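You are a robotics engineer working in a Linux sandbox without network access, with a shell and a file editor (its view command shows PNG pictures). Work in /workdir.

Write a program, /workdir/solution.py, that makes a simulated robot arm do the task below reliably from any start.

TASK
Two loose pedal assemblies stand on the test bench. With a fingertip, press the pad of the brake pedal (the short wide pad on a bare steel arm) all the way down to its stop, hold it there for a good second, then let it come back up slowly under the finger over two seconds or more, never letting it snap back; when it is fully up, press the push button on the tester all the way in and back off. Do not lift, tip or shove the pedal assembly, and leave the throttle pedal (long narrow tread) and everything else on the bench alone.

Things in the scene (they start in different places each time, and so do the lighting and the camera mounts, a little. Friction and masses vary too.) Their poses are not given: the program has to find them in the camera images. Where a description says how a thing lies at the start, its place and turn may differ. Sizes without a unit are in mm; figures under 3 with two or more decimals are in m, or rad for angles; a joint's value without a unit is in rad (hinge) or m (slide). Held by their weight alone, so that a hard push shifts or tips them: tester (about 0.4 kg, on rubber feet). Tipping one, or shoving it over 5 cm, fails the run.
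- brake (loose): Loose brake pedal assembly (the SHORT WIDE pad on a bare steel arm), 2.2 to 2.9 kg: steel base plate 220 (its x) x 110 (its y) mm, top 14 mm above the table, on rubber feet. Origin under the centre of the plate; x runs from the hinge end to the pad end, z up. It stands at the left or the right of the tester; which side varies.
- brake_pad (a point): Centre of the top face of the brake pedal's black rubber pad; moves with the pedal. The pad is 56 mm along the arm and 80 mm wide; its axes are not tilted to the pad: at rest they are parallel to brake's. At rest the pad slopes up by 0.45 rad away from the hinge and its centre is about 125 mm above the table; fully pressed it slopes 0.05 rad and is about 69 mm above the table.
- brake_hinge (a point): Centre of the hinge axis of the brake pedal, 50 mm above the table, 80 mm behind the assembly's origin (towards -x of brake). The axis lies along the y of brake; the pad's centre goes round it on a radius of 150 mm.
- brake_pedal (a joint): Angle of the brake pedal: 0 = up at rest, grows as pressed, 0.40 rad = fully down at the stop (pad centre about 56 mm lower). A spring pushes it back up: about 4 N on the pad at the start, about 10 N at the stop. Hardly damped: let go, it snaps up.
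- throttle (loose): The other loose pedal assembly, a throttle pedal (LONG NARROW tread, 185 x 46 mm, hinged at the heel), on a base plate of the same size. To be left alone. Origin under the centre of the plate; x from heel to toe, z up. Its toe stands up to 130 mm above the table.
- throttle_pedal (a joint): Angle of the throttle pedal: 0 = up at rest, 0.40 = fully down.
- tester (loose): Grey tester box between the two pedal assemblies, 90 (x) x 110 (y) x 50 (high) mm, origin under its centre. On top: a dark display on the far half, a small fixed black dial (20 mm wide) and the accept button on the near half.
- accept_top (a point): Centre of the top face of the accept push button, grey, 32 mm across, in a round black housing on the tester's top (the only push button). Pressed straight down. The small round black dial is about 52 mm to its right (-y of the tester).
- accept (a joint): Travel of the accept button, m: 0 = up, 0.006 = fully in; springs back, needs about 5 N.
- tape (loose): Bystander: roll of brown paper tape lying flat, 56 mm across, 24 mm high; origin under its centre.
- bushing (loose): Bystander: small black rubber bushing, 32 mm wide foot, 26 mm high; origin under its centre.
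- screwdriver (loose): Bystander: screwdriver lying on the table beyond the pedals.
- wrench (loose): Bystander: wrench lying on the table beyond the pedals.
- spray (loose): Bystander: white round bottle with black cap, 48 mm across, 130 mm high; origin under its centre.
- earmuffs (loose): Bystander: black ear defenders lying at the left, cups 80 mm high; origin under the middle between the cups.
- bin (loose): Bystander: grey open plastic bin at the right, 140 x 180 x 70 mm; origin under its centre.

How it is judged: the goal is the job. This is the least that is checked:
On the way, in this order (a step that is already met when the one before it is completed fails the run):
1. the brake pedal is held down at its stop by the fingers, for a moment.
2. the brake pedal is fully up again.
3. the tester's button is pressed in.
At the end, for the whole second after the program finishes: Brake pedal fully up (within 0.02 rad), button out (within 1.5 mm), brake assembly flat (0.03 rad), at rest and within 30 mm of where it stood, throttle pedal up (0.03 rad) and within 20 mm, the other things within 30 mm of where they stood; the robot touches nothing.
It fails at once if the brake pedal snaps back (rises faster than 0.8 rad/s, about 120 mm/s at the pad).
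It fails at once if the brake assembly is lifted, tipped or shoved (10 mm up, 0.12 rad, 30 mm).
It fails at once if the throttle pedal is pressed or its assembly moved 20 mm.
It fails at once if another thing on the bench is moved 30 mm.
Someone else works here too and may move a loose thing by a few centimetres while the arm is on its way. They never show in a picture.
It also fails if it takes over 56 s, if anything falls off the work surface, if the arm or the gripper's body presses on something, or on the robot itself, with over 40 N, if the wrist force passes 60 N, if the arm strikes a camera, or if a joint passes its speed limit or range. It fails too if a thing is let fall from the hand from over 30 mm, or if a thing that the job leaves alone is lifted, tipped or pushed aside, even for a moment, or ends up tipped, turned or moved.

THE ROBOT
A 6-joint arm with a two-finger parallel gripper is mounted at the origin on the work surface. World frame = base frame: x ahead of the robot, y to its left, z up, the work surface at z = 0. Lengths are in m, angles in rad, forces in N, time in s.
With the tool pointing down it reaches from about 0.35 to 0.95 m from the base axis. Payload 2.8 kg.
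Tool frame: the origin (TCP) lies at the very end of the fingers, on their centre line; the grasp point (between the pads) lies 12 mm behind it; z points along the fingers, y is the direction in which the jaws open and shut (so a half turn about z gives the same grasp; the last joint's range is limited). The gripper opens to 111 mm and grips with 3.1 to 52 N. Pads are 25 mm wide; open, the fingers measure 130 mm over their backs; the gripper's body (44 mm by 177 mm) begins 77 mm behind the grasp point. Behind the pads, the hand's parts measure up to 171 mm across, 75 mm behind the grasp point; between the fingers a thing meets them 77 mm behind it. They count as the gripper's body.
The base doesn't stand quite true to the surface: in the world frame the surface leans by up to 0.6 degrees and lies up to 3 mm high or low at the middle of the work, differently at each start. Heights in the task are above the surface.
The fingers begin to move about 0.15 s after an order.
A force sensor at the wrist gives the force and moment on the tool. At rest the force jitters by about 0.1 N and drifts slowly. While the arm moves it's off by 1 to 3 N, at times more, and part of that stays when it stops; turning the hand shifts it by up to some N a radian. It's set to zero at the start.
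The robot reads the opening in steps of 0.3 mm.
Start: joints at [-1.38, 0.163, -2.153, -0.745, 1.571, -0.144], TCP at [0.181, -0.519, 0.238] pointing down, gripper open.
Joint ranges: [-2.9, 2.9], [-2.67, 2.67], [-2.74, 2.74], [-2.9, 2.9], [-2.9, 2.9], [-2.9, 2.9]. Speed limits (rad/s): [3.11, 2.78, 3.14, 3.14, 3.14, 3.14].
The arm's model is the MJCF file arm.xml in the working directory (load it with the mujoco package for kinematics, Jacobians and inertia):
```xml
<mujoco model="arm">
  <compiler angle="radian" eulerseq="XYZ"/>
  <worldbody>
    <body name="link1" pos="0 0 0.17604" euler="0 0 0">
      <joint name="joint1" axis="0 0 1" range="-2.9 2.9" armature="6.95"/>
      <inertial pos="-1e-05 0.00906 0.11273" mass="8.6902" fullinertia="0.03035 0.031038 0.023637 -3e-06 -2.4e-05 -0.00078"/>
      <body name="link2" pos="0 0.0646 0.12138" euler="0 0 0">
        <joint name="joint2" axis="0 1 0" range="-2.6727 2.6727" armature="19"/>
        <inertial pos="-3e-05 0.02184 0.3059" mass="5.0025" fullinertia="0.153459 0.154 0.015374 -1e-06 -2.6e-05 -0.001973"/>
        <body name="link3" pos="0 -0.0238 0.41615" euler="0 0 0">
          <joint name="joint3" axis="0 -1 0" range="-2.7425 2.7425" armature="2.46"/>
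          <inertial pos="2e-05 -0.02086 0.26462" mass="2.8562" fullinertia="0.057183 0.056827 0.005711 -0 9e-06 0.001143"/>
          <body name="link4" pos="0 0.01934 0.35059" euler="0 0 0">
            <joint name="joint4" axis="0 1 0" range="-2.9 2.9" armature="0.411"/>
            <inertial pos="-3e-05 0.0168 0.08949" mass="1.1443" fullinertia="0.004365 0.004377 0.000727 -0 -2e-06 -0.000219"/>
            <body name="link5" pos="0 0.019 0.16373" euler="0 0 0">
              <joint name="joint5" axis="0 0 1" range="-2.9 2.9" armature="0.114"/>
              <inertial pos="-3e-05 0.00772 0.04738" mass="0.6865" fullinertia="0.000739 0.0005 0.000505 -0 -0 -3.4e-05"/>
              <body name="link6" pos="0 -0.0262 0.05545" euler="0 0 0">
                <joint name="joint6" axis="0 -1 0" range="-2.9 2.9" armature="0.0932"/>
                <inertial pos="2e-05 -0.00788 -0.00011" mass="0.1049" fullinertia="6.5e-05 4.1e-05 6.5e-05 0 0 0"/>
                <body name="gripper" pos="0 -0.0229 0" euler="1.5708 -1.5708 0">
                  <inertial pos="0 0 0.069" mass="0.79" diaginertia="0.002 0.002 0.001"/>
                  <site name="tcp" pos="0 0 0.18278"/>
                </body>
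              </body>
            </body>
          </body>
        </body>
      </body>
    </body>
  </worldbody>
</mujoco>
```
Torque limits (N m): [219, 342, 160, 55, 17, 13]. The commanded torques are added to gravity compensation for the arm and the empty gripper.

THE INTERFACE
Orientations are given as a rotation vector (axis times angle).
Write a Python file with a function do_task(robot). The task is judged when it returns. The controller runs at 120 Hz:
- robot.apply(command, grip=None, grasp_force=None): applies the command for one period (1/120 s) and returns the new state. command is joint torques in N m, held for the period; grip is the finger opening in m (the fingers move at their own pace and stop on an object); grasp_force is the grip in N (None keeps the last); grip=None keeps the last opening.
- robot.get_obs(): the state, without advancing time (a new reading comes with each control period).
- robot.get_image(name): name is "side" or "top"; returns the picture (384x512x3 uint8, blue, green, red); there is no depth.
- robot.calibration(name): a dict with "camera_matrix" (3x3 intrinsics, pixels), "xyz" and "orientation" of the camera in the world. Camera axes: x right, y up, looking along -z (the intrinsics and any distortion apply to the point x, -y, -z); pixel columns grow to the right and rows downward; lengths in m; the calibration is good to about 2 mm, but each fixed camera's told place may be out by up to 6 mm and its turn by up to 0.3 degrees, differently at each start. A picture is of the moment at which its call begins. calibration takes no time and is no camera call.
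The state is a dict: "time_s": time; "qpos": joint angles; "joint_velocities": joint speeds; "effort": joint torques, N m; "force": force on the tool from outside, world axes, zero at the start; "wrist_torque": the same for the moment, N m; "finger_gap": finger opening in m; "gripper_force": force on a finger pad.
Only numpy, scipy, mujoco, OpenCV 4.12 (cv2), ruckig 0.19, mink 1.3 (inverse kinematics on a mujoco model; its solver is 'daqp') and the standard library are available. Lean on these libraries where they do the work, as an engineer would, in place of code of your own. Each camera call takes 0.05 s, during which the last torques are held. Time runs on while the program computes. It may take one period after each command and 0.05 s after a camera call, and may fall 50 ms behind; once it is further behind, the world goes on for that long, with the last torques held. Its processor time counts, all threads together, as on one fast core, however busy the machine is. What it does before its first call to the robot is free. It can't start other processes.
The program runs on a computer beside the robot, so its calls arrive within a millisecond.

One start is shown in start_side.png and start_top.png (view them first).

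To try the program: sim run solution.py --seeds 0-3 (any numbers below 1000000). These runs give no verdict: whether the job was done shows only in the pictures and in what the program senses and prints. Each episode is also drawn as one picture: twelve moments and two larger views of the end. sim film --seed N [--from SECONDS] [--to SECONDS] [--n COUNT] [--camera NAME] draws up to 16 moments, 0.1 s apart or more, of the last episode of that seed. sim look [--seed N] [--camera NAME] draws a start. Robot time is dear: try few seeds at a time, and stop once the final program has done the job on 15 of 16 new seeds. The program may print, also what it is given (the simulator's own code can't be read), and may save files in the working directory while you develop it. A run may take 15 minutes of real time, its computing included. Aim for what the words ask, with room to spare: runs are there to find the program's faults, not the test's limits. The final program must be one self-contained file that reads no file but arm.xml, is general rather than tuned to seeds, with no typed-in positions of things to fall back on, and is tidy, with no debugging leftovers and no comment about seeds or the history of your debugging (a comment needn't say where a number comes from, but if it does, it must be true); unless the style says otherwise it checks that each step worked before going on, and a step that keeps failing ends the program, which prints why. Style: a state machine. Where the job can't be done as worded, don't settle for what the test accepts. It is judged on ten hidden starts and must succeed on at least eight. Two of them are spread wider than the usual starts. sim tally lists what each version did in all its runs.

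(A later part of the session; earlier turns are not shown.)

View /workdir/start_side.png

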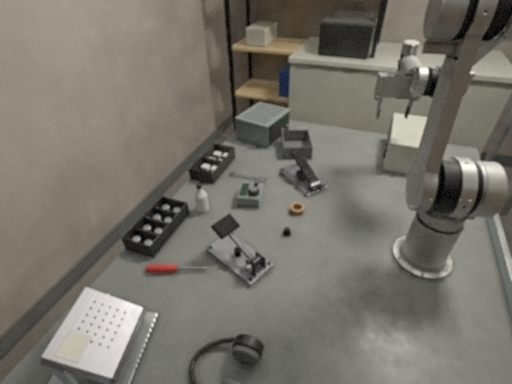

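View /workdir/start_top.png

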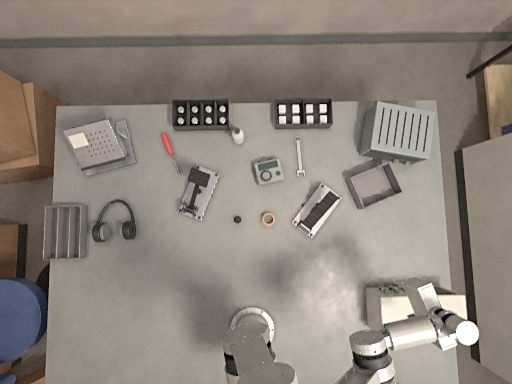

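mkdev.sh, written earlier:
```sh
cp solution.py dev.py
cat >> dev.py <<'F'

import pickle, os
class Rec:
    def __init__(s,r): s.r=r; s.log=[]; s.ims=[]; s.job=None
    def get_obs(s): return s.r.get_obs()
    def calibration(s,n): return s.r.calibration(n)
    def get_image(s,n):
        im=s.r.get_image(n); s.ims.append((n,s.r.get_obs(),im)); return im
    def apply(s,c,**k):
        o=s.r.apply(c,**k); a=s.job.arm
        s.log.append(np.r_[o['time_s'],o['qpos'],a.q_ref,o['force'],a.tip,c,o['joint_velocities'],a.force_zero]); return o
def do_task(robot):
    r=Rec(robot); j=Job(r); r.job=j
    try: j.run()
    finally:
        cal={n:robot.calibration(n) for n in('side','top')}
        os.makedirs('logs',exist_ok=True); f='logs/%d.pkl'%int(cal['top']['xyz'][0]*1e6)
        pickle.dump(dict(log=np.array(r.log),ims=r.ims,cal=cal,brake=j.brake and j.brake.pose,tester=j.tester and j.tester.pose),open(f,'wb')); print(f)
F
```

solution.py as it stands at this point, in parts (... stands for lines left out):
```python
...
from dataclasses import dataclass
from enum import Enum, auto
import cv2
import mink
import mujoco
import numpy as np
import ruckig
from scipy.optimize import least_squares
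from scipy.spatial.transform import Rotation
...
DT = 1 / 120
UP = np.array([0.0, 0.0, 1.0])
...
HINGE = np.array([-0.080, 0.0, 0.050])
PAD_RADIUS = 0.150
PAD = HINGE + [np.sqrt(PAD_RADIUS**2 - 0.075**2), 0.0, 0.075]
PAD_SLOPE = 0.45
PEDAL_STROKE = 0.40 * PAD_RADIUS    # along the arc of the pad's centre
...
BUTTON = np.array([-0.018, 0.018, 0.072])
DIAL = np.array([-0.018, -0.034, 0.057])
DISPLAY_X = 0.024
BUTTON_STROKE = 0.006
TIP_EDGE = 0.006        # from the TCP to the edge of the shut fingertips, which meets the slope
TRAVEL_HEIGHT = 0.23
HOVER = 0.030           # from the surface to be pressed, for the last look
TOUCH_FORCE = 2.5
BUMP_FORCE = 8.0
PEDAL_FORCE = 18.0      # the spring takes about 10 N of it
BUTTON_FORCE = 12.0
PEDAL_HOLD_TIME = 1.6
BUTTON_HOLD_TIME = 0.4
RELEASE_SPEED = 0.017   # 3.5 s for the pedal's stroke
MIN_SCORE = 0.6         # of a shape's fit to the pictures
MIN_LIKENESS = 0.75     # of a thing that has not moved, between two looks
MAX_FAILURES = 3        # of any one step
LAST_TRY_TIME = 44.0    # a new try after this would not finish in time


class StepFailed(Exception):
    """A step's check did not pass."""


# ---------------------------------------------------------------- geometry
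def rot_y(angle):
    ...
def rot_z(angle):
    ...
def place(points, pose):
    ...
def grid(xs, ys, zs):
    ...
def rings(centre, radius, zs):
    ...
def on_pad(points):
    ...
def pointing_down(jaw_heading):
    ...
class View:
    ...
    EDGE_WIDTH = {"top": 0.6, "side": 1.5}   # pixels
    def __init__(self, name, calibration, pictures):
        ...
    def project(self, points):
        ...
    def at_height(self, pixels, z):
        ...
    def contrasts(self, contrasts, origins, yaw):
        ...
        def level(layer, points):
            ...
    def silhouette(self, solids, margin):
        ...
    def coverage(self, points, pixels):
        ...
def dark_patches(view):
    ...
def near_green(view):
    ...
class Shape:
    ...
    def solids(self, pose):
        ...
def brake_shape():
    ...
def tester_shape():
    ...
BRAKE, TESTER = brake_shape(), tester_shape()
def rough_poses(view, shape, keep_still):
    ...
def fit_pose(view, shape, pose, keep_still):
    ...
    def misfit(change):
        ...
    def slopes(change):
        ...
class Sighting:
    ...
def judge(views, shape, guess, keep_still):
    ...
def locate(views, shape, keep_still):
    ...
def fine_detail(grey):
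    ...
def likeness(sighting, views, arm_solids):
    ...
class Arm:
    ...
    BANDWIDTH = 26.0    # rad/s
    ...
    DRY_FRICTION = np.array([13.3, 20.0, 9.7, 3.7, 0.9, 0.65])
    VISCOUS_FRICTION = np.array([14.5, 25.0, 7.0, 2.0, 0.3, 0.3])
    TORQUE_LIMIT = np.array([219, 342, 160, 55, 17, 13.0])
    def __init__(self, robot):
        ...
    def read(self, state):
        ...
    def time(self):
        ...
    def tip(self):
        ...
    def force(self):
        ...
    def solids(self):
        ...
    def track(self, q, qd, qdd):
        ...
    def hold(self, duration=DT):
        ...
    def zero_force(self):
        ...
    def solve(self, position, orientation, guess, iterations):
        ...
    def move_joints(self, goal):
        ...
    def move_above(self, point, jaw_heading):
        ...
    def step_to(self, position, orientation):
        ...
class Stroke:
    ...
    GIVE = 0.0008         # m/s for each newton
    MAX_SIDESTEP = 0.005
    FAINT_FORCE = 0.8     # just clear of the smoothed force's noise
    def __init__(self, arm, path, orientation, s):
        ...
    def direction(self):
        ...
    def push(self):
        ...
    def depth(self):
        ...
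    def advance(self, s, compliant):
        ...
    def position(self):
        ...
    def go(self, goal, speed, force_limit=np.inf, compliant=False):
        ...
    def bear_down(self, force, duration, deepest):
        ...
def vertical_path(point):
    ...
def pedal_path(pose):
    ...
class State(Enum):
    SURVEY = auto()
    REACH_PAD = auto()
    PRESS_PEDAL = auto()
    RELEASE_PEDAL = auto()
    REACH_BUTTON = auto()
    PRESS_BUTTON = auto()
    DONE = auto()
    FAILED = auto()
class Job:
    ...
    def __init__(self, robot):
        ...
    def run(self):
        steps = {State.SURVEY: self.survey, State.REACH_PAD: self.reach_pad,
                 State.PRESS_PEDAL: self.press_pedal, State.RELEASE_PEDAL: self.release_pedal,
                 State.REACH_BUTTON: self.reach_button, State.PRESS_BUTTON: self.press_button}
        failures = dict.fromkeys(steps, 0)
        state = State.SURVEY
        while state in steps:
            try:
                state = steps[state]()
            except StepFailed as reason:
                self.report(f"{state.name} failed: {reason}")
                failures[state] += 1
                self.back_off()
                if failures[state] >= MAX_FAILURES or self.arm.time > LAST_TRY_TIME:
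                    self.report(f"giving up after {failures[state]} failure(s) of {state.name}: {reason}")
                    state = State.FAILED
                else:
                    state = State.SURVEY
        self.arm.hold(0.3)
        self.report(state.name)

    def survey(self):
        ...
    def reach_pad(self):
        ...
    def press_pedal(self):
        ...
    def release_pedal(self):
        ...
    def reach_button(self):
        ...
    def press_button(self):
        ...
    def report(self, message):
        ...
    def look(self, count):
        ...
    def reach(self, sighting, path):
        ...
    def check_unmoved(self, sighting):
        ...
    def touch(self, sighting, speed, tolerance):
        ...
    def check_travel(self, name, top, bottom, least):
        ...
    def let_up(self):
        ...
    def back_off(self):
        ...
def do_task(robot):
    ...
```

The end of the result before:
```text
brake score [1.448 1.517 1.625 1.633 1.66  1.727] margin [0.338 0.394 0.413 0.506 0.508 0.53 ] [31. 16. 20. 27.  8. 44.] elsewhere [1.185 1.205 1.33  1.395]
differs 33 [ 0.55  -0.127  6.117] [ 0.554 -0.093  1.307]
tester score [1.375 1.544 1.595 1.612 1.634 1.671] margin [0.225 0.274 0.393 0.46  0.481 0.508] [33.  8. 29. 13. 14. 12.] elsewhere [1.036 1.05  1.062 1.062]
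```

```bash
cd /workdir; python - <<'E'
s=open('solution.py').read()
def rep(a,b):
    global s
    assert s.count(a)==1,a
    s=s.replace(a,b)
rep("MIN_SCORE = 0.6  ","MIN_SCORE = 1.15 ")
rep("LAST_TRY_TIME = 44.0    # a new try after this would not finish in time\n","TIME_LIMIT = 56.0\nPEDAL_TIME, BUTTON_TIME = 17.0, 13.0    # about what a new try of each part takes\n")
rep('''                if failures[state] >= MAX_FAILURES or self.arm.time > LAST_TRY_TIME:
                    self.report(f"giving up after {failures[state]} failure(s) of {state.name}: {reason}")
                    state = State.FAILED
''','''                needed = BUTTON_TIME + (0.0 if self.pedal_done else PEDAL_TIME)
                if failures[state] >= MAX_FAILURES:
                    self.report(f"giving up: {state.name} failed {MAX_FAILURES} times")
                    state = State.FAILED
                elif self.arm.time + needed > TIME_LIMIT:
                    self.report("giving up: no time for another try")
                    state = State.FAILED
''')
open('solution.py','w').write(s)
E
sh mkdev.sh; sim run dev.py --seeds 5-10 | grep -v drawn
cat > t9.py <<'E'
from solution import *
import solution,pickle,glob
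solution.print=lambda *a:0
for f in glob.glob('logs/*'):
    D=pickle.load(open(f,'rb')); I=D['ims']
    if len(I)!=16: continue
    ref={n:View(n,D['cal'][n],[i[2] for i in I[:6] if i[0]==n]) for n in('side','top')}
    for sh,p,j in((BRAKE,D['brake'],6),(TESTER,D['tester'],12)):
        class F:
            def get_obs(s):return I[j][1]
        sol=Arm(F()).solids(); out=[]
        for r in(0,.005,.01,.02,.03):
            m=[]
            for a in p[2]+np.radians(np.arange(0,360,45)):
                V={}
                for n,o,im in I[j:j+2]:
                    P=place(sh.target,p); d=ref[n].project(P+[r*np.cos(a),r*np.sin(a),0])-ref[n].project(P)
                    V[n]=View(n,D['cal'][n],[cv2.warpAffine(im,np.c_[np.eye(2),d],(512,384))])
                m.append(likeness(Sighting(sh,p,ref),V,sol))
            out.append(round(float(max(m)),2))
        print(sh.name,out)
E
python t9.py | sort
```

```text
seed 5: ran (32.44 s, 0.35 s of it while the program computed)
  peaks (forces smoothed over 0.04 s; joint_speed as a share of its limit): {'wrist_N': 18.14, 'joint_speed': 0.57}
  printed:
      1.9 s  tester at [ 0.665 -0.067  0.022]
      4.0 s  brake at [0.452 0.164 2.086]
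    LIKE 2233 0.9770637104760748
    LIKE 2069 0.9728934170952971
      9.6 s  met the brake -2.6 mm from where expected
     14.7 s  pedal held at its stop, 61.9 mm in, with 18.2 N
    LIKE 2271 0.9777800920023203
     19.7 s  pedal followed the finger to +0.2 mm of where it was met
    LIKE 644 0.9941394729318229
    LIKE 487 0.9913722954317141
     27.1 s  met the tester +0.8 mm from where expected
     28.3 s  button held at its stop, 6.2 mm in, with 11.3 N
     31.1 s  DONE
    logs/470603.pkl
seed 6: ran (31.51 s, 0.36 s of it while the program computed)
  peaks (forces smoothed over 0.04 s; joint_speed as a share of its limit): {'wrist_N': 18.19, 'joint_speed': 0.39}
  printed:
      1.8 s  tester at [ 0.541 -0.138  6.084]
      4.1 s  brake at [0.433 0.308 3.75 ]
    LIKE 3848 0.9836644828336805
    LIKE 3709 0.9840425780951729
      9.7 s  met the brake -5.0 mm from where expected
     14.7 s  pedal held at its stop, 61.0 mm in, with 18.1 N
    LIKE 3846 0.9839112707715676
     19.7 s  pedal followed the finger to +0.1 mm of where it was met
    LIKE 654 0.9057168934246764
    LIKE 519 0.8192130081762754
     26.3 s  met the tester -3.0 mm from where expected
     27.4 s  button held at its stop, 6.1 mm in, with 12.7 N
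     30.2 s  DONE
    logs/506446.pkl
seed 7: ran (31.06 s, 0.25 s of it while the program computed)
  peaks (forces smoothed over 0.04 s; joint_speed as a share of its limit): {'wrist_N': 17.65, 'joint_speed': 0.45}
  printed:
      1.9 s  tester at [ 0.602  0.081 -0.036]
      4.3 s  brake at [ 0.498 -0.315  5.098]
    LIKE 1579 0.9849724349098156
    LIKE 1578 0.9814780909948134
      9.5 s  met the brake +2.1 mm from where expected
     14.2 s  pedal held at its stop, 60.4 mm in, with 17.5 N
    LIKE 1573 0.9846133804114495
     19.2 s  pedal followed the finger to +0.2 mm of where it was met
    LIKE 941 0.9912520765233228
    LIKE 763 0.9881699880421211
     25.7 s  met the tester -2.7 mm from where expected
     27.0 s  button held at its stop, 6.2 mm in, with 10.9 N
     29.8 s  DONE
    logs/451411.pkl
seed 8: ran (32.28 s, 0.73 s of it while the program computed)
  peaks (forces smoothed over 0.04 s; joint_speed as a share of its limit): {'wrist_N': 18.27, 'joint_speed': 0.51}
  printed:
      2.3 s  tester at [ 0.715 -0.069  5.823]
      4.6 s  brake at [ 0.505 -0.137  1.32 ]
    LIKE 1432 0.9374419695095382
    LIKE 1287 0.92452772687838
      9.8 s  met the brake -0.2 mm from where expected
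     14.8 s  pedal held at its stop, 60.8 mm in, with 18.3 N
    LIKE 1434 0.9347599937275922
     19.8 s  pedal followed the finger to +0.2 mm of where it was met
    LIKE 686 0.9872008426424126
    LIKE 533 0.9839716041389803
     26.9 s  met the tester +0.3 mm from where expected
     28.1 s  button held at its stop, 6.1 mm in, with 11.8 N
     31.0 s  DONE
    logs/496724.pkl
seed 9: ran (32.91 s, 0.31 s of it while the program computed)
  peaks (forces smoothed over 0.04 s; joint_speed as a share of its limit): {'wrist_N': 18.53, 'joint_speed': 0.54}
  printed:
      1.9 s  tester at [ 0.643 -0.073 -0.033]
      4.2 s  brake at [0.42  0.338 2.082]
    LIKE 2883 0.9480084039899633
    LIKE 2562 0.9424602944451541
     10.1 s  met the brake -1.4 mm from where expected
     15.3 s  pedal held at its stop, 62.7 mm in, with 18.5 N
    LIKE 2849 0.9463450789242835
     20.4 s  pedal followed the finger to +0.3 mm of where it was met
    LIKE 639 0.9913531904634652
    LIKE 492 0.9913791719092828
     27.5 s  met the tester +0.6 mm from where expected
     28.8 s  button held at its stop, 6.1 mm in, with 12.1 N
     31.6 s  DONE
    logs/479252.pkl
seed 10: ran (31.41 s, 0.25 s of it while the program computed)
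  peaks (forces smoothed over 0.04 s; joint_speed as a share of its limit): {'wrist_N': 18.8, 'joint_speed': 0.43}
  printed:
      1.7 s  tester at [0.61  0.104 6.106]
      4.0 s  brake at [0.606 0.31  5.453]
    LIKE 2523 0.9850405007804819
    LIKE 2371 0.9834793384180142
      9.5 s  met the brake -2.3 mm from where expected
     14.5 s  pedal held at its stop, 60.7 mm in, with 18.9 N
    LIKE 2519 0.9841802859223967
     19.4 s  pedal followed the finger to +0.1 mm of where it was met
    LIKE 930 0.9325403554844184
    LIKE 734 0.876695071950354
     26.1 s  met the tester -2.3 mm from where expected
     27.3 s  button held at its stop, 6.1 mm in, with 10.8 N
     30.1 s  DONE
    logs/505834.pkl
6 run
brake [0.94, 0.84, 0.59, 0.19, 0.24]
brake [0.95, 0.68, 0.36, 0.27, 0.28]
brake [0.95, 0.71, 0.34, 0.24, 0.26]
brake [0.95, 0.76, 0.4, 0.17, 0.12]
brake [0.96, 0.85, 0.59, 0.2, 0.15]
brake [0.98, 0.69, 0.29, 0.12, 0.15]
brake [0.98, 0.74, 0.39, 0.2, 0.18]
brake [0.98, 0.81, 0.46, 0.19, 0.15]
brake [0.98, 0.81, 0.6, 0.43, 0.28]
brake [0.99, 0.78, 0.41, 0.2, 0.32]
tester [0.9, 0.8, 0.51, 0.14, 0.25]
tester [0.91, 0.81, 0.58, 0.22, 0.33]
tester [0.93, 0.78, 0.44, 0.07, 0.15]
tester [0.97, 0.83, 0.49, 0.23, 0.3]
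tester [0.99, 0.81, 0.45, 0.11, 0.24]
tester [0.99, 0.85, 0.6, 0.24, 0.12]
tester [0.99, 0.88, 0.61, 0.12, 0.1]
tester [0.99, 0.9, 0.66, 0.14, 0.03]
tester [0.99, 0.9, 0.68, 0.2, 0.09]
tester [0.99, 0.91, 0.7, 0.15, 0.01]
```

```bash
cd /workdir; sed -i '/print("LIKE"/d; s/^MIN_LIKENESS = 0.75 /MIN_LIKENESS = 0.6  /' solution.py; sh mkdev.sh; cp dev.py inj.py; cat >> inj.py <<'E'

def get_image(s,n):
    im=s.r.get_image(n); s.ims.append((n,s.r.get_obs(),im)); j=s.job
    if np.abs(j.arm.q_ref-j.lookout).max()>.01: return im
    s.n=getattr(s,'n',0)+1
    if s.n>12: return im
    V=View(n,s.r.calibration(n),[im]); P=np.array([.55,0,.07]) if j.tester is None else place(BUTTON,j.tester.pose)
    d=V.project(P+[.025,-.015,0])-V.project(P)
    w=cv2.warpAffine(im,np.c_[np.eye(2),d],(512,384),borderMode=cv2.BORDER_REPLICATE)
    if s.n<=6: return w
    m=V.silhouette(TESTER.solids(j.tester.pose),10); im=im.copy(); im[m]=w[m]; return im
Rec.get_image=get_image
E
sim run inj.py --seeds 11; awk 'length>104' solution.py; cat solution.py
```

```text
seed 11: ran (51.56 s, 1.48 s of it while the program computed)
  peaks (forces smoothed over 0.04 s; joint_speed as a share of its limit): {'wrist_N': 17.81, 'joint_speed': 0.57}
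  printed:
      1.7 s  tester at [ 0.727 -0.027  6.034]
      3.9 s  brake at [0.501 0.181 4.465]
      7.2 s  REACH_PAD failed: the brake has moved (likeness 0.02)
     11.9 s  tester at [ 0.725 -0.027  6.031]
     14.1 s  brake at [0.478 0.194 4.472]
     19.9 s  met the brake +2.6 mm from where expected
     25.1 s  pedal held at its stop, 61.6 mm in, with 17.9 N
     30.2 s  pedal followed the finger to +0.1 mm of where it was met
     34.5 s  REACH_BUTTON failed: the tester has moved (likeness -0.11)
     39.5 s  tester at [ 0.7   -0.012  6.028]
     46.3 s  met the tester +2.0 mm from where expected
     47.4 s  button held at its stop, 6.1 mm in, with 12.2 N
     50.3 s  DONE
    logs/462472.pkl
seed 11 drawn, picture: /workdir/pics/film_66_11.png
1 run
        shown = view.silhouette(sighting.shape.solids(sighting.pose), 1) & ~view.silhouette(arm_solids, 3)
        friction = self.DRY_FRICTION * np.tanh(self.qd_ref / 0.004) + self.VISCOUS_FRICTION * self.qd_ref
"""Press the brake pedal to its stop, let it up slowly, then press the tester's button.

The brake and the tester are found by fitting simple solid models to both camera pictures. The
shut fingertips do the pressing, guarded by the wrist force. Job, at the end, is the state machine.
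"""
from dataclasses import dataclass
from enum import Enum, auto

import cv2
import mink
import mujoco
import numpy as np
import ruckig
from scipy.optimize import least_squares
from scipy.spatial.transform import Rotation

cv2.setNumThreads(1)

DT = 1 / 120
UP = np.array([0.0, 0.0, 1.0])

# Brake, in its own frame.
HINGE = np.array([-0.080, 0.0, 0.050])
PAD_RADIUS = 0.150
PAD = HINGE + [np.sqrt(PAD_RADIUS**2 - 0.075**2), 0.0, 0.075]
PAD_SLOPE = 0.45
PEDAL_STROKE = 0.40 * PAD_RADIUS    # along the arc of the pad's centre

# Tester, in its own frame; the places on its lid were measured in camera pictures.
BUTTON = np.array([-0.018, 0.018, 0.072])
DIAL = np.array([-0.018, -0.034, 0.057])
DISPLAY_X = 0.024
BUTTON_STROKE = 0.006

TIP_EDGE = 0.006        # from the TCP to the edge of the shut fingertips, which meets the slope
TRAVEL_HEIGHT = 0.23
HOVER = 0.030           # from the surface to be pressed, for the last look
TOUCH_FORCE = 2.5
BUMP_FORCE = 8.0
PEDAL_FORCE = 18.0      # the spring takes about 10 N of it
BUTTON_FORCE = 12.0
PEDAL_HOLD_TIME = 1.6
BUTTON_HOLD_TIME = 0.4
RELEASE_SPEED = 0.017   # 3.5 s for the pedal's stroke
MIN_SCORE = 1.15        # of a shape's fit to the pictures
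MIN_LIKENESS = 0.6      # of a thing that has not moved, between two looks
MAX_FAILURES = 3        # of any one step
TIME_LIMIT = 56.0
PEDAL_TIME, BUTTON_TIME = 17.0, 13.0    # about what a new try of each part takes


class StepFailed(Exception):
    """A step's check did not pass."""


# ---------------------------------------------------------------- geometry

def rot_y(angle):
    c, s = np.cos(angle), np.sin(angle)
    return np.array([[c, 0, s], [0, 1, 0], [-s, 0, c]])


def rot_z(angle):
    c, s = np.cos(angle), np.sin(angle)
    return np.array([[c, -s, 0], [s, c, 0], [0, 0, 1]])


def place(points, pose):
    """World positions of the points of a thing that stands at pose = (x, y, yaw)."""
    return points @ rot_z(pose[2]).T + [pose[0], pose[1], 0.0]


def grid(xs, ys, zs):
    """Every combination of the coordinates; two of each give the corners of a box."""
    return np.array([(x, y, z) for x in xs for y in ys for z in zs], float)


def rings(centre, radius, zs):
    """Horizontal circles of points; two heights give a cylinder."""
    return np.array([(centre[0] + radius * np.cos(a), centre[1] + radius * np.sin(a), z)
                     for a in np.radians(np.arange(0, 360, 30)) for z in zs])


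def on_pad(points):
    """From the sloping frame of the resting pad to the brake's frame."""
    return points @ rot_y(-PAD_SLOPE).T + PAD


def pointing_down(jaw_heading):
    """Tool orientation with the fingers down and the jaws along the given heading."""
    return rot_z(jaw_heading) @ np.array([[0.0, 1, 0], [1, 0, 0], [0, 0, -1]])


# ---------------------------------------------------------------- vision

class View:
    """A few averaged pictures from one camera, and that camera's geometry."""

    EDGE_WIDTH = {"top": 0.6, "side": 1.5}   # pixels

    def __init__(self, name, calibration, pictures):
        self.edge_width = self.EDGE_WIDTH[name]
        self.position = np.asarray(calibration["xyz"])
        axes = Rotation.from_rotvec(calibration["orientation"]).as_matrix() * [1, -1, -1]
        self.matrix = np.asarray(calibration["camera_matrix"]) @ axes.T
        self.colour = np.mean(pictures, axis=0, dtype=np.float32) + 8
        self.grey = np.log(self.colour.mean(axis=2))
        blue, green, red = cv2.split(np.log(self.colour))
        self.green = green - (blue + red) / 2
        self.layers = {"dark": cv2.GaussianBlur(self.grey, (0, 0), 0.65) / -0.6,
                       "green": cv2.GaussianBlur(self.green, (0, 0), 1.0) / 0.12}

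    def project(self, points):
        p = (points - self.position) @ self.matrix.T
        return p[..., :2] / p[..., 2:]

    def at_height(self, pixels, z):
        rays = np.c_[pixels, np.ones(len(pixels))] @ np.linalg.inv(self.matrix).T
        return self.position + rays * (z - self.position[2]) / rays[:, 2:]

    def contrasts(self, contrasts, origins, yaw):
        """How well each contrast shows, -1 to 1, for a thing at each of the origins."""
        def level(layer, points):
            pixels = self.project(origins[:, None] + points @ rot_z(yaw).T).astype(np.float32)
            return cv2.remap(self.layers[layer], pixels, None, cv2.INTER_LINEAR,
                             borderMode=cv2.BORDER_REPLICATE).mean(axis=1)
        return np.tanh([level(layer, inside) - level(layer, outside)
                        for layer, inside, outside in contrasts])

    def silhouette(self, solids, margin):
        """Mask of the convex solids, grown by margin pixels."""
        mask = np.zeros(self.grey.shape, np.uint8)
        for points in solids:
            cv2.fillConvexPoly(mask, cv2.convexHull(self.project(points).round().astype(np.int32)), 1)
        return cv2.dilate(mask, np.ones((2 * margin + 1, 2 * margin + 1), np.uint8)) > 0

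    def coverage(self, points, pixels):
        """How much of each pixel a convex solid covers, 0 to 1."""
        hull = cv2.convexHull(self.project(points).astype(np.float32))[:, 0]
        edges = np.roll(hull, -1, axis=0) - hull
        normals = np.c_[-edges[:, 1], edges[:, 0]] / np.maximum(np.hypot(*edges.T), 1e-9)[:, None]
        depth = (normals @ pixels.T - (normals * hull).sum(axis=1)[:, None]).min(axis=0)
        return 0.5 + 0.5 * np.tanh(depth / self.edge_width)


def dark_patches(view):
    grey = cv2.GaussianBlur(view.grey, (0, 0), 0.7)
    disc = cv2.getStructuringElement(cv2.MORPH_ELLIPSE, (7, 7))
    return cv2.dilate(grey, disc) < cv2.blur(grey, (51, 51)) - 0.1


def near_green(view):
    patches = cv2.blur(view.green, (5, 5)) - cv2.blur(view.green, (51, 51)) > 0.04
    return cv2.dilate(patches.astype(np.uint8), np.ones((25, 25), np.uint8)) > 0


@dataclass(frozen=True)
class Shape:
    """What a thing looks like, in its own frame."""

    name: str
    target: np.ndarray      # the point to be pressed
    parts: list             # (material, corners of a convex solid), lowest first
    contrasts: list         # ("dark" or "green", points that are, points beside them that are not)
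    marks: list             # contrasts that confirm a fitted pose
    where: object           # view -> mask of the pixels at which the target may lie
    guesses: int            # how many rough poses to fit

    def solids(self, pose):
        return [place(points, pose) for _, points in self.parts]


def brake_shape():
    plate = (-0.110, 0.110), (-0.055, 0.055)
    parts = [("rim", grid(*plate, (0.004, 0.014))), ("plate", grid(*plate, (0.014,)))]
    bolts = grid((-0.098, 0.098), (-0.0425, 0.0425), (0.016,))
    parts += [("bolt", rings(bolt, 0.006, (0.016,))) for bolt in bolts]
    parts += [("stop", rings((0.003, 0.0), 0.0115, (0.014, 0.044))),
              ("bracket", grid((-0.101, -0.059), (-0.028, 0.028), (0.014, 0.060))),
              ("arm", on_pad(grid((-0.135, 0.0), (-0.008, 0.008), (-0.016, -0.008)))),
              ("pad", on_pad(grid((-0.028, 0.028), (-0.040, 0.040), (-0.008, 0.0))))]
    along, across = (-0.018, 0.0, 0.018), (-0.032, -0.022, 0.022, 0.032)
    contrasts = []
    for sign in (-1, 1):
        contrasts.append(("dark", *(on_pad(grid((sign * x,), across, (0,))) for x in (0.021, 0.034))))
        contrasts.append(("dark", *(on_pad(grid(along, (sign * y,), (0,))) for y in (0.033, 0.046))))
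    marks = [("dark", bolt[None], rings(bolt, 0.010, (0.014,))) for bolt in bolts]
    return Shape("brake", PAD, parts, contrasts, contrasts + marks, dark_patches, 12)


def tester_shape():
    case, lid, collar = ((-0.045, 0.045), (-0.055, 0.055)), 0.050, 0.062
    parts = [("case", grid(*case, (0.003, lid))), ("lid", grid(*case, (lid,))),
             ("display", grid((DISPLAY_X - 0.0145, DISPLAY_X + 0.0145), (-0.0415, 0.0415), (0.051,))),
             ("dial", rings(DIAL, 0.010, (lid, DIAL[2]))),
             ("housing", rings(BUTTON, 0.024, (lid, collar))),
             ("stem", rings(BUTTON, 0.016, (collar, BUTTON[2]))),
             ("button", rings(BUTTON, 0.016, (BUTTON[2],)))]
    face = rings(BUTTON, 0.007, (BUTTON[2],))
    contrasts = [("dark", arc, face) for arc in np.split(rings(BUTTON, 0.020, (collar,)), 4)]
    contrasts += [("green", grid((DISPLAY_X,), (sign * 0.01, sign * 0.03), (lid,)), face)
                  for sign in (-1, 1)]
    contrasts.append(("dark", rings(DIAL, 0.004, (DIAL[2],)), rings(DIAL, 0.016, (lid,))))
    return Shape("tester", BUTTON, parts, contrasts, contrasts, near_green, 4)


BRAKE, TESTER = brake_shape(), tester_shape()


def rough_poses(view, shape, keep_still):
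    """The poses within the arm's reach at which the shape's contrasts show best."""
    rows, cols = np.nonzero(shape.where(view))
    spots = view.at_height(np.c_[cols, rows], shape.target[2])
    reach = np.hypot(spots[:, 0], spots[:, 1])
    spots = spots[(reach > 0.25) & (reach < 1.0) & (spots[:, 0] > 0.15)]
    if len(spots) == 0:
        return []
    yaws = np.radians(np.arange(0, 360, 10))
    scores = np.empty((len(yaws), len(spots)))
    for i, yaw in enumerate(yaws):
        shown = view.contrasts(shape.contrasts, spots - rot_z(yaw) @ shape.target, yaw)
        scores[i] = shown.min(axis=0) + 0.5 * shown.mean(axis=0)
        keep_still()
    poses = []
    for _ in range(shape.guesses):
        i, j = np.unravel_index(scores.argmax(), scores.shape)
        poses.append(np.r_[(spots[j] - rot_z(yaws[i]) @ shape.target)[:2], yaws[i]])
        alike = np.cos(yaws - yaws[i]) > 0.5, np.linalg.norm(spots - spots[j], axis=1) < 0.04
        scores[np.ix_(*alike)] = -np.inf
    return poses


def fit_pose(view, shape, pose, keep_still):
    """Refine a pose by drawing the shape in its best-fitting colours and comparing.

    Returns the pose and the share of the picture's variance there that the drawing explains.
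    """
    rows, cols = np.nonzero(view.silhouette(shape.solids(pose), 3))
    if len(rows) < 100:
        return pose, 0.0
    pixels = np.c_[cols, rows].astype(np.float32)
    seen = view.colour[rows, cols]
    seen = (seen - seen.mean(axis=0)) / np.median(seen)
    materials = ["bench", *dict.fromkeys(material for material, _ in shape.parts)]
    units = np.array([0.001, 0.001, 0.01])

    def misfit(change):
        shares = np.zeros((len(materials), len(pixels)), np.float32)
        shares[0] = 1
        for (material, _), solid in zip(shape.parts, shape.solids(pose + change * units)):
            cover = view.coverage(solid, pixels)
            shares *= 1 - cover
            shares[materials.index(material)] += cover
        colours = np.linalg.solve(shares @ shares.T + 0.05 * np.eye(len(shares)), shares @ seen)
        return (shares.T @ colours - seen).ravel()

    def slopes(change):
        keep_still()
        here = misfit(change)
        return np.array([(misfit(change + step) - here) / 0.2 for step in 0.2 * np.eye(3)]).T

    result = least_squares(lambda x: misfit(x - 10), np.full(3, 10.0), lambda x: slopes(x - 10),
                           loss="soft_l1", f_scale=0.1, max_nfev=12, xtol=3e-3, ftol=1e-4)
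    return pose + (result.x - 10) * units, 1 - (result.fun**2).sum() / (seen**2).sum()


@dataclass(frozen=True)
class Sighting:
    """Where a thing was found, and the views in which it was."""

    shape: Shape
    pose: np.ndarray
    views: dict


def judge(views, shape, guess, keep_still):
    """Fit a guess in both views; returns a score, the top view's pose and the two views' blend."""
    top, top_match = fit_pose(views["top"], shape, guess, keep_still)
    side, side_match = fit_pose(views["side"], shape, top, keep_still)
    score = top_match + views["top"].contrasts(shape.marks, place(np.zeros((1, 3)), top), top[2]).mean()
    offset = place(shape.target, side) - place(shape.target, top)
    if np.linalg.norm(offset) < 0.03 and abs(side[2] - top[2]) < 0.12:
        return score + 0.7 * side_match, top, top + 0.4 * offset
    return score + 0.35 * side_match, top, top


def locate(views, shape, keep_still):
    """Find a thing in the top view, and confirm and correct its place with the side view."""
    guesses = rough_poses(views["top"], shape, keep_still)
    score, pose = 0.0, None
    if guesses:
        _, best, _ = max((judge(views, shape, guess, keep_still) for guess in guesses),
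                         key=lambda verdict: verdict[0])
        score, _, pose = judge(views, shape, best, keep_still)
    if score < MIN_SCORE:
        raise StepFailed(f"the {shape.name} is not to be seen (best score {score:.2f})")
    return Sighting(shape, pose, views)


def fine_detail(grey):
    """Edges and small marks, without the soft shadows."""
    band = cv2.GaussianBlur(grey, (0, 0), 0.8) - cv2.GaussianBlur(grey, (0, 0), 2.5)
    return np.tanh(band / 0.15)


def likeness(sighting, views, arm_solids):
    """Correlation of the thing's looks then and now, where the arm does not hide it."""
    then, now = [], []
    for name, view in views.items():
        shown = view.silhouette(sighting.shape.solids(sighting.pose), 1) & ~view.silhouette(arm_solids, 3)
        then.append(fine_detail(sighting.views[name].grey)[shown])
        now.append(fine_detail(view.grey)[shown])
    then, now = np.concatenate(then), np.concatenate(now)
    return np.corrcoef(then, now)[0, 1] if len(then) > 100 else None


# ---------------------------------------------------------------- arm

class Arm:
    """Computed-torque tracking of joint moves and of strokes with the fingertip."""

    BANDWIDTH = 26.0    # rad/s
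< truncated lines 344-370 >
...roperty
    def tip(self):
        return self.data.site("tcp").xpos.copy()

    @property
    def force(self):
        return self.state["force"] - self.force_zero

    def solids(self):
        """Generous convex hulls of the links, the hand and the shut fingers."""
        cube = grid((-1, 1), (-1, 1), (-1, 1))
        joints = self.data.xpos[1:7]
        links = [np.vstack([a + radius * cube, b + radius * cube])
                 for a, b, radius in zip(joints, joints[1:], (0.09, 0.08, 0.06, 0.05, 0.045))]
        tool = self.data.site("tcp").xmat.reshape(3, 3)
        hand = grid((-0.035, 0.035), (-0.09, 0.09), (-0.19, -0.08))
        fingers = np.vstack([grid((-0.013, 0.013), (-0.012, 0.012), (0.0,)),
                             grid((-0.02, 0.02), (-0.05, 0.05), (-0.08,))])
        return links + [part @ tool.T + self.tip for part in (hand, fingers)]

    def track(self, q, qd, qdd):
        """Servo for one period."""
        self.q_ref, self.qd_ref = np.array(q), np.array(qd)
        inertia = np.zeros((6, 6))
        mujoco.mj_fullM(self.model, self.data, inertia)
        spring = inertia @ (self.q_ref - self.data.qpos) * self.BANDWIDTH**2
        damper = inertia @ (self.qd_ref - self.data.qvel) * 1.8 * self.BANDWIDTH
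        friction = self.DRY_FRICTION * np.tanh(self.qd_ref / 0.004) + self.VISCOUS_FRICTION * self.qd_ref
        torque = inertia @ qdd + self.data.qfrc_bias + friction + spring + damper
        torque = np.clip(torque, -self.TORQUE_LIMIT, self.TORQUE_LIMIT)
        self.read(self.robot.apply(torque, grip=0.0, grasp_force=40.0))

    def hold(self, duration=DT):
        for _ in range(round(duration / DT)):
            self.track(self.q_ref, np.zeros(6), np.zeros(6))

    def zero_force(self):
        readings = []
        for _ in range(15):
            self.hold()
            readings.append(self.state["force"])
        self.force_zero = np.mean(readings, axis=0)

    def solve(self, position, orientation, guess, iterations):
        """Inverse kinematics; returns the joint angles and the pose error that is left."""
        self.ik.update(guess)
        self.ik_task.set_target(mink.SE3.from_rotation_and_translation(
            mink.SO3.from_matrix(orientation), position))
        for _ in range(iterations):
            step = mink.solve_ik(self.ik, [self.ik_task], 1.0, "daqp", damping=1e-6)
            self.ik.integrate_inplace(step / max(1.0, np.abs(step).max() / 0.3), 1.0)
        return self.ik.q.copy(), np.linalg.norm(self.ik_task.compute_error(self.ik))

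    def move_joints(self, goal):
        request = ruckig.InputParameter(6)
        request.current_position, request.target_position = self.q_ref, goal
        request.max_velocity = [1.2, 1.0, 1.2, 1.5, 1.5, 1.8]
        request.max_acceleration, request.max_jerk = [3.0] * 6, [15.0] * 6
        request.synchronization = ruckig.Synchronization.Phase
        trajectory = ruckig.Trajectory(6)
        ruckig.Ruckig(6).calculate(request, trajectory)
        for t in np.arange(0, trajectory.duration + DT, DT):
            self.track(*trajectory.at_time(min(t, trajectory.duration)))

    def move_above(self, point, jaw_heading):
        """Go to travel height over a point; returns the tool's orientation there."""
        position = np.r_[point[:2], TRAVEL_HEIGHT]
        guess = self.q_ref.copy()
        guess[0] += np.arctan2(point[1], point[0]) - np.arctan2(self.tip[1], self.tip[0])
        guess[5] = 0.0
        self.ik.update(guess)
        jaws = self.ik.data.site("tcp").xmat.reshape(3, 3)[:, 1]
        if jaws @ rot_z(jaw_heading)[:, 0] < 0:
            jaw_heading += np.pi
        orientation = pointing_down(jaw_heading)
        goal, error = self.solve(position, orientation, guess, 20)
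        if error > 1e-3:
            raise StepFailed(f"{position.round(3)} is out of reach")
        self.move_joints(goal)
        return orientation

    def step_to(self, position, orientation):
        """Servo for one period to the next pose of a smooth path."""
        q, _ = self.solve(position, orientation, self.q_ref, 1)
        qd = (q - self.q_ref) / DT
        self.track(q, qd, (qd - self.qd_ref) / DT)


class Stroke:
    """Fingertip motion along a path: s in metres -> position, s = 0 where contact is expected.

    In contact the fingertip gives way to forces across the path, so it does not drag on the thing.
    """

    GIVE = 0.0008         # m/s for each newton
    MAX_SIDESTEP = 0.005
    FAINT_FORCE = 0.8     # just clear of the smoothed force's noise

    def __init__(self, arm, path, orientation, s):
        self.arm, self.path, self.orientation, self.s = arm, path, orientation, s
        self.sidestep = np.zeros(3)
        self.force = np.zeros(3)    # smoothed
        self.free_depth = s         # the depth at which the fingertip last felt nothing
        self.loaded_depth = None    # the depth at which it last bore a load

    def direction(self):
        ahead = self.path(self.s + 1e-4) - self.path(self.s)
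        return ahead / np.linalg.norm(ahead)

    def push(self):
        """Force with which the fingertip is being held back."""
        return -self.force @ self.direction()

    def depth(self):
        """The measured s."""
        return self.s + (self.arm.tip - self.path(self.s)) @ self.direction()

    def advance(self, s, compliant):
        """Servo for one period to the given s."""
        self.s = s
        if compliant and self.push() > TOUCH_FORCE:
            self.sidestep += self.GIVE * DT * (self.force + self.push() * self.direction())
            self.sidestep /= max(1.0, np.linalg.norm(self.sidestep) / self.MAX_SIDESTEP)
        self.arm.step_to(self.position(), self.orientation)
        self.force += 0.4 * (self.arm.force - self.force)
        if self.push() < self.FAINT_FORCE:
            self.free_depth = self.depth()
        elif self.push() > TOUCH_FORCE:
            self.loaded_depth = self.depth()

    def position(self):
        return self.path(self.s) + self.sidestep

    def go(self, goal, speed, force_limit=np.inf, compliant=False):
        """Move to s = goal, or stop on meeting the force limit; returns whether it was met."""
        planner = ruckig.Ruckig(1, DT)
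        request, result = ruckig.InputParameter(1), ruckig.OutputParameter(1)
        request.current_position, request.target_position = [self.s], [goal]
        request.max_velocity, request.max_acceleration, request.max_jerk = [speed], [0.8], [12.0]
        met, moving = False, True
        while moving:
            moving = planner.update(request, result) == ruckig.Result.Working
            result.pass_to_input(request)
            self.advance(result.new_position[0], compliant)
            if self.push() > force_limit:
                met = True
                request.control_interface = ruckig.ControlInterface.Velocity
        return met

    def bear_down(self, force, duration, deepest):
        """Creep on to the force and keep it up; returns the depth, or None if nothing resists."""
        held, speed = 0.0, 0.0
        give_up = self.arm.time + duration + 5.0
        while held < duration:
            if self.s > deepest or self.arm.time > give_up:
                return None
            wanted = np.clip(self.GIVE * (force - self.push()), -0.008, 0.008)
            speed += 0.3 * (wanted - speed)
            self.advance(self.s + speed * DT, compliant=True)
            held = held + DT if self.push() > 0.8 * force else 0.0
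        return self.depth()


def vertical_path(point):
    return lambda s: point - s * UP


def pedal_path(pose):
    """The TCP's path on which the fingertip's edge rides on the centre of the pad."""
    return lambda s: place(HINGE + rot_y(s / PAD_RADIUS) @ (PAD - HINGE) - [TIP_EDGE, 0, 0], pose)


# ---------------------------------------------------------------- the job

class State(Enum):
    SURVEY = auto()
    REACH_PAD = auto()
    PRESS_PEDAL = auto()
    RELEASE_PEDAL = auto()
    REACH_BUTTON = auto()
    PRESS_BUTTON = auto()
    DONE = auto()
    FAILED = auto()


class Job:
    """Each state's method returns the next state, or raises StepFailed to back off and look again."""

    def __init__(self, robot):
        self.robot = robot
        self.arm = Arm(robot)
        self.lookout = self.arm.q_ref.copy()   # here the arm hides nothing from the cameras
        self.brake = self.tester = None
        self.stroke = None                     # set while the fingertip is over something
        self.pad_depth = None                  # where on the stroke the resting pad was met
        self.pedal_done = False

    def run(self):
        steps = {State.SURVEY: self.survey, State.REACH_PAD: self.reach_pad,
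                 State.PRESS_PEDAL: self.press_pedal, State.RELEASE_PEDAL: self.release_pedal,
                 State.REACH_BUTTON: self.reach_button, State.PRESS_BUTTON: self.press_button}
        failures = dict.fromkeys(steps, 0)
        state = State.SURVEY
        while state in steps:
            try:
                state = steps[state]()
            except StepFailed as reason:
                self.report(f"{state.name} failed: {reason}")
                failures[state] += 1
                self.back_off()
                needed = BUTTON_TIME + (0.0 if self.pedal_done else PEDAL_TIME)
                if failures[state] >= MAX_FAILURES:
                    self.report(f"giving up: {state.name} failed {MAX_FAILURES} times")
                    state = State.FAILED
                elif self.arm.time + needed > TIME_LIMIT:
                    self.report("giving up: no time for another try")
                    state = State.FAILED
                else:
                    state = State.SURVEY
        self.arm.hold(0.3)
        self.report(state.name)

    def survey(self):
        self.arm.move_joints(self.lookout)
        self.arm.hold(0.2)
        views = self.look(3)
        self.tester = locate(views, TESTER, self.arm.hold)
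        self.report(f"tester at {self.tester.pose.round(3)}")
        if self.pedal_done:
            return State.REACH_BUTTON
        self.brake = locate(views, BRAKE, self.arm.hold)
        self.report(f"brake at {self.brake.pose.round(3)}")
        return State.REACH_PAD

    def reach_pad(self):
        self.reach(self.brake, pedal_path(self.brake.pose))
        return State.PRESS_PEDAL

    def press_pedal(self):
        self.pad_depth = self.touch(self.brake, 0.015, 0.014)
        stop = self.pad_depth + PEDAL_STROKE
        if self.stroke.go(stop - 0.007, 0.03, PEDAL_FORCE, compliant=True):
            raise StepFailed("the pedal is blocked short of its stop")
        bottom = self.stroke.bear_down(PEDAL_FORCE, PEDAL_HOLD_TIME, stop + 0.015)
        self.check_travel("pedal", self.pad_depth, bottom, PEDAL_STROKE - 0.008)
        return State.RELEASE_PEDAL

    def release_pedal(self):
        self.let_up()
        shortfall = self.stroke.loaded_depth - self.pad_depth
        if shortfall > 0.005:
            raise StepFailed(f"the pedal left the finger {1000 * shortfall:.0f} mm short of rest")
        self.check_unmoved(self.brake)
        self.report(f"pedal followed the finger to {1000 * shortfall:+.1f} mm of where it was met")
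        self.pedal_done = True
        self.back_off()
        return State.REACH_BUTTON

    def reach_button(self):
        self.reach(self.tester, vertical_path(place(BUTTON, self.tester.pose)))
        return State.PRESS_BUTTON

    def press_button(self):
        top = self.touch(self.tester, 0.012, 0.012)
        bottom = self.stroke.bear_down(BUTTON_FORCE, BUTTON_HOLD_TIME, top + BUTTON_STROKE + 0.006)
        self.check_travel("button", top, bottom, BUTTON_STROKE - 0.0015)
        self.back_off()
        return State.DONE

    def report(self, message):
        print(f"{self.arm.time:5.1f} s  {message}")

    def look(self, count):
        views = {}
        for name in ("side", "top"):
            pictures = []
            for _ in range(count):
                pictures.append(self.robot.get_image(name))
                self.arm.read(self.robot.get_obs())
                self.arm.hold(2 * DT)
            views[name] = View(name, self.robot.calibration(name), pictures)
        return views

    def reach(self, sighting, path):
        """Bring the fingertip to the start of a path, and check that the thing is still there."""
        start = path(-HOVER)
        orientation = self.arm.move_above(start, sighting.pose[2])
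        self.arm.zero_force()
        if self.arm.state["finger_gap"] > 0.003:
            raise StepFailed("the fingers did not shut")
        top = start[2] - TRAVEL_HEIGHT
        descent = Stroke(self.arm, vertical_path(start), orientation, top)
        if descent.go(0.0, 0.12, BUMP_FORCE):
            descent.go(top, 0.05)
            raise StepFailed("something is in the way")
        self.stroke = Stroke(self.arm, path, orientation, -HOVER)
        self.arm.hold(0.2)
        self.check_unmoved(sighting)

    def check_unmoved(self, sighting):
        match = likeness(sighting, self.look(1), self.arm.solids())
        if match is None:
            self.report(f"the arm hides the {sighting.shape.name}; going by touch")
        elif match < MIN_LIKENESS:
            raise StepFailed(f"the {sighting.shape.name} has moved (likeness {match:.2f})")

    def touch(self, sighting, speed, tolerance):
        """Advance until the fingertip meets the thing; returns the depth at which it first did."""
        self.arm.zero_force()
        met = self.stroke.go(tolerance + 0.003, speed, TOUCH_FORCE)
        depth = self.stroke.free_depth
        if not met or abs(depth) > tolerance:
            raise StepFailed(f"the {sighting.shape.name} was not felt at its height")
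        self.check_unmoved(sighting)
        self.report(f"met the {sighting.shape.name} {1000 * depth:+.1f} mm from where expected")
        return depth

    def check_travel(self, name, top, bottom, least):
        if bottom is None:
            raise StepFailed(f"the {name}'s stop was not felt")
        if bottom - top < least:
            raise StepFailed(f"the {name} went only {1000 * (bottom - top):.1f} mm")
        self.report(f"{name} held at its stop, {1000 * (bottom - top):.1f} mm in, "
                    f"with {self.stroke.push():.1f} N")

    def let_up(self):
        """Return to the start of the stroke, slowly for as long as anything can follow the finger."""
        self.stroke.go(max(self.stroke.free_depth - 0.007, -HOVER), RELEASE_SPEED, compliant=True)
        self.stroke.go(-HOVER, 0.05)

    def back_off(self):
        """Leave whatever is under the fingertip and rise to travel height."""
        if self.stroke is None:
            return
        self.let_up()
        start = self.stroke.position()
        ascent = Stroke(self.arm, vertical_path(start), self.stroke.orientation, 0.0)
        ascent.go(start[2] - TRAVEL_HEIGHT, 0.2)
        self.stroke = None


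def do_task(robot):
    Job(robot).run()
```

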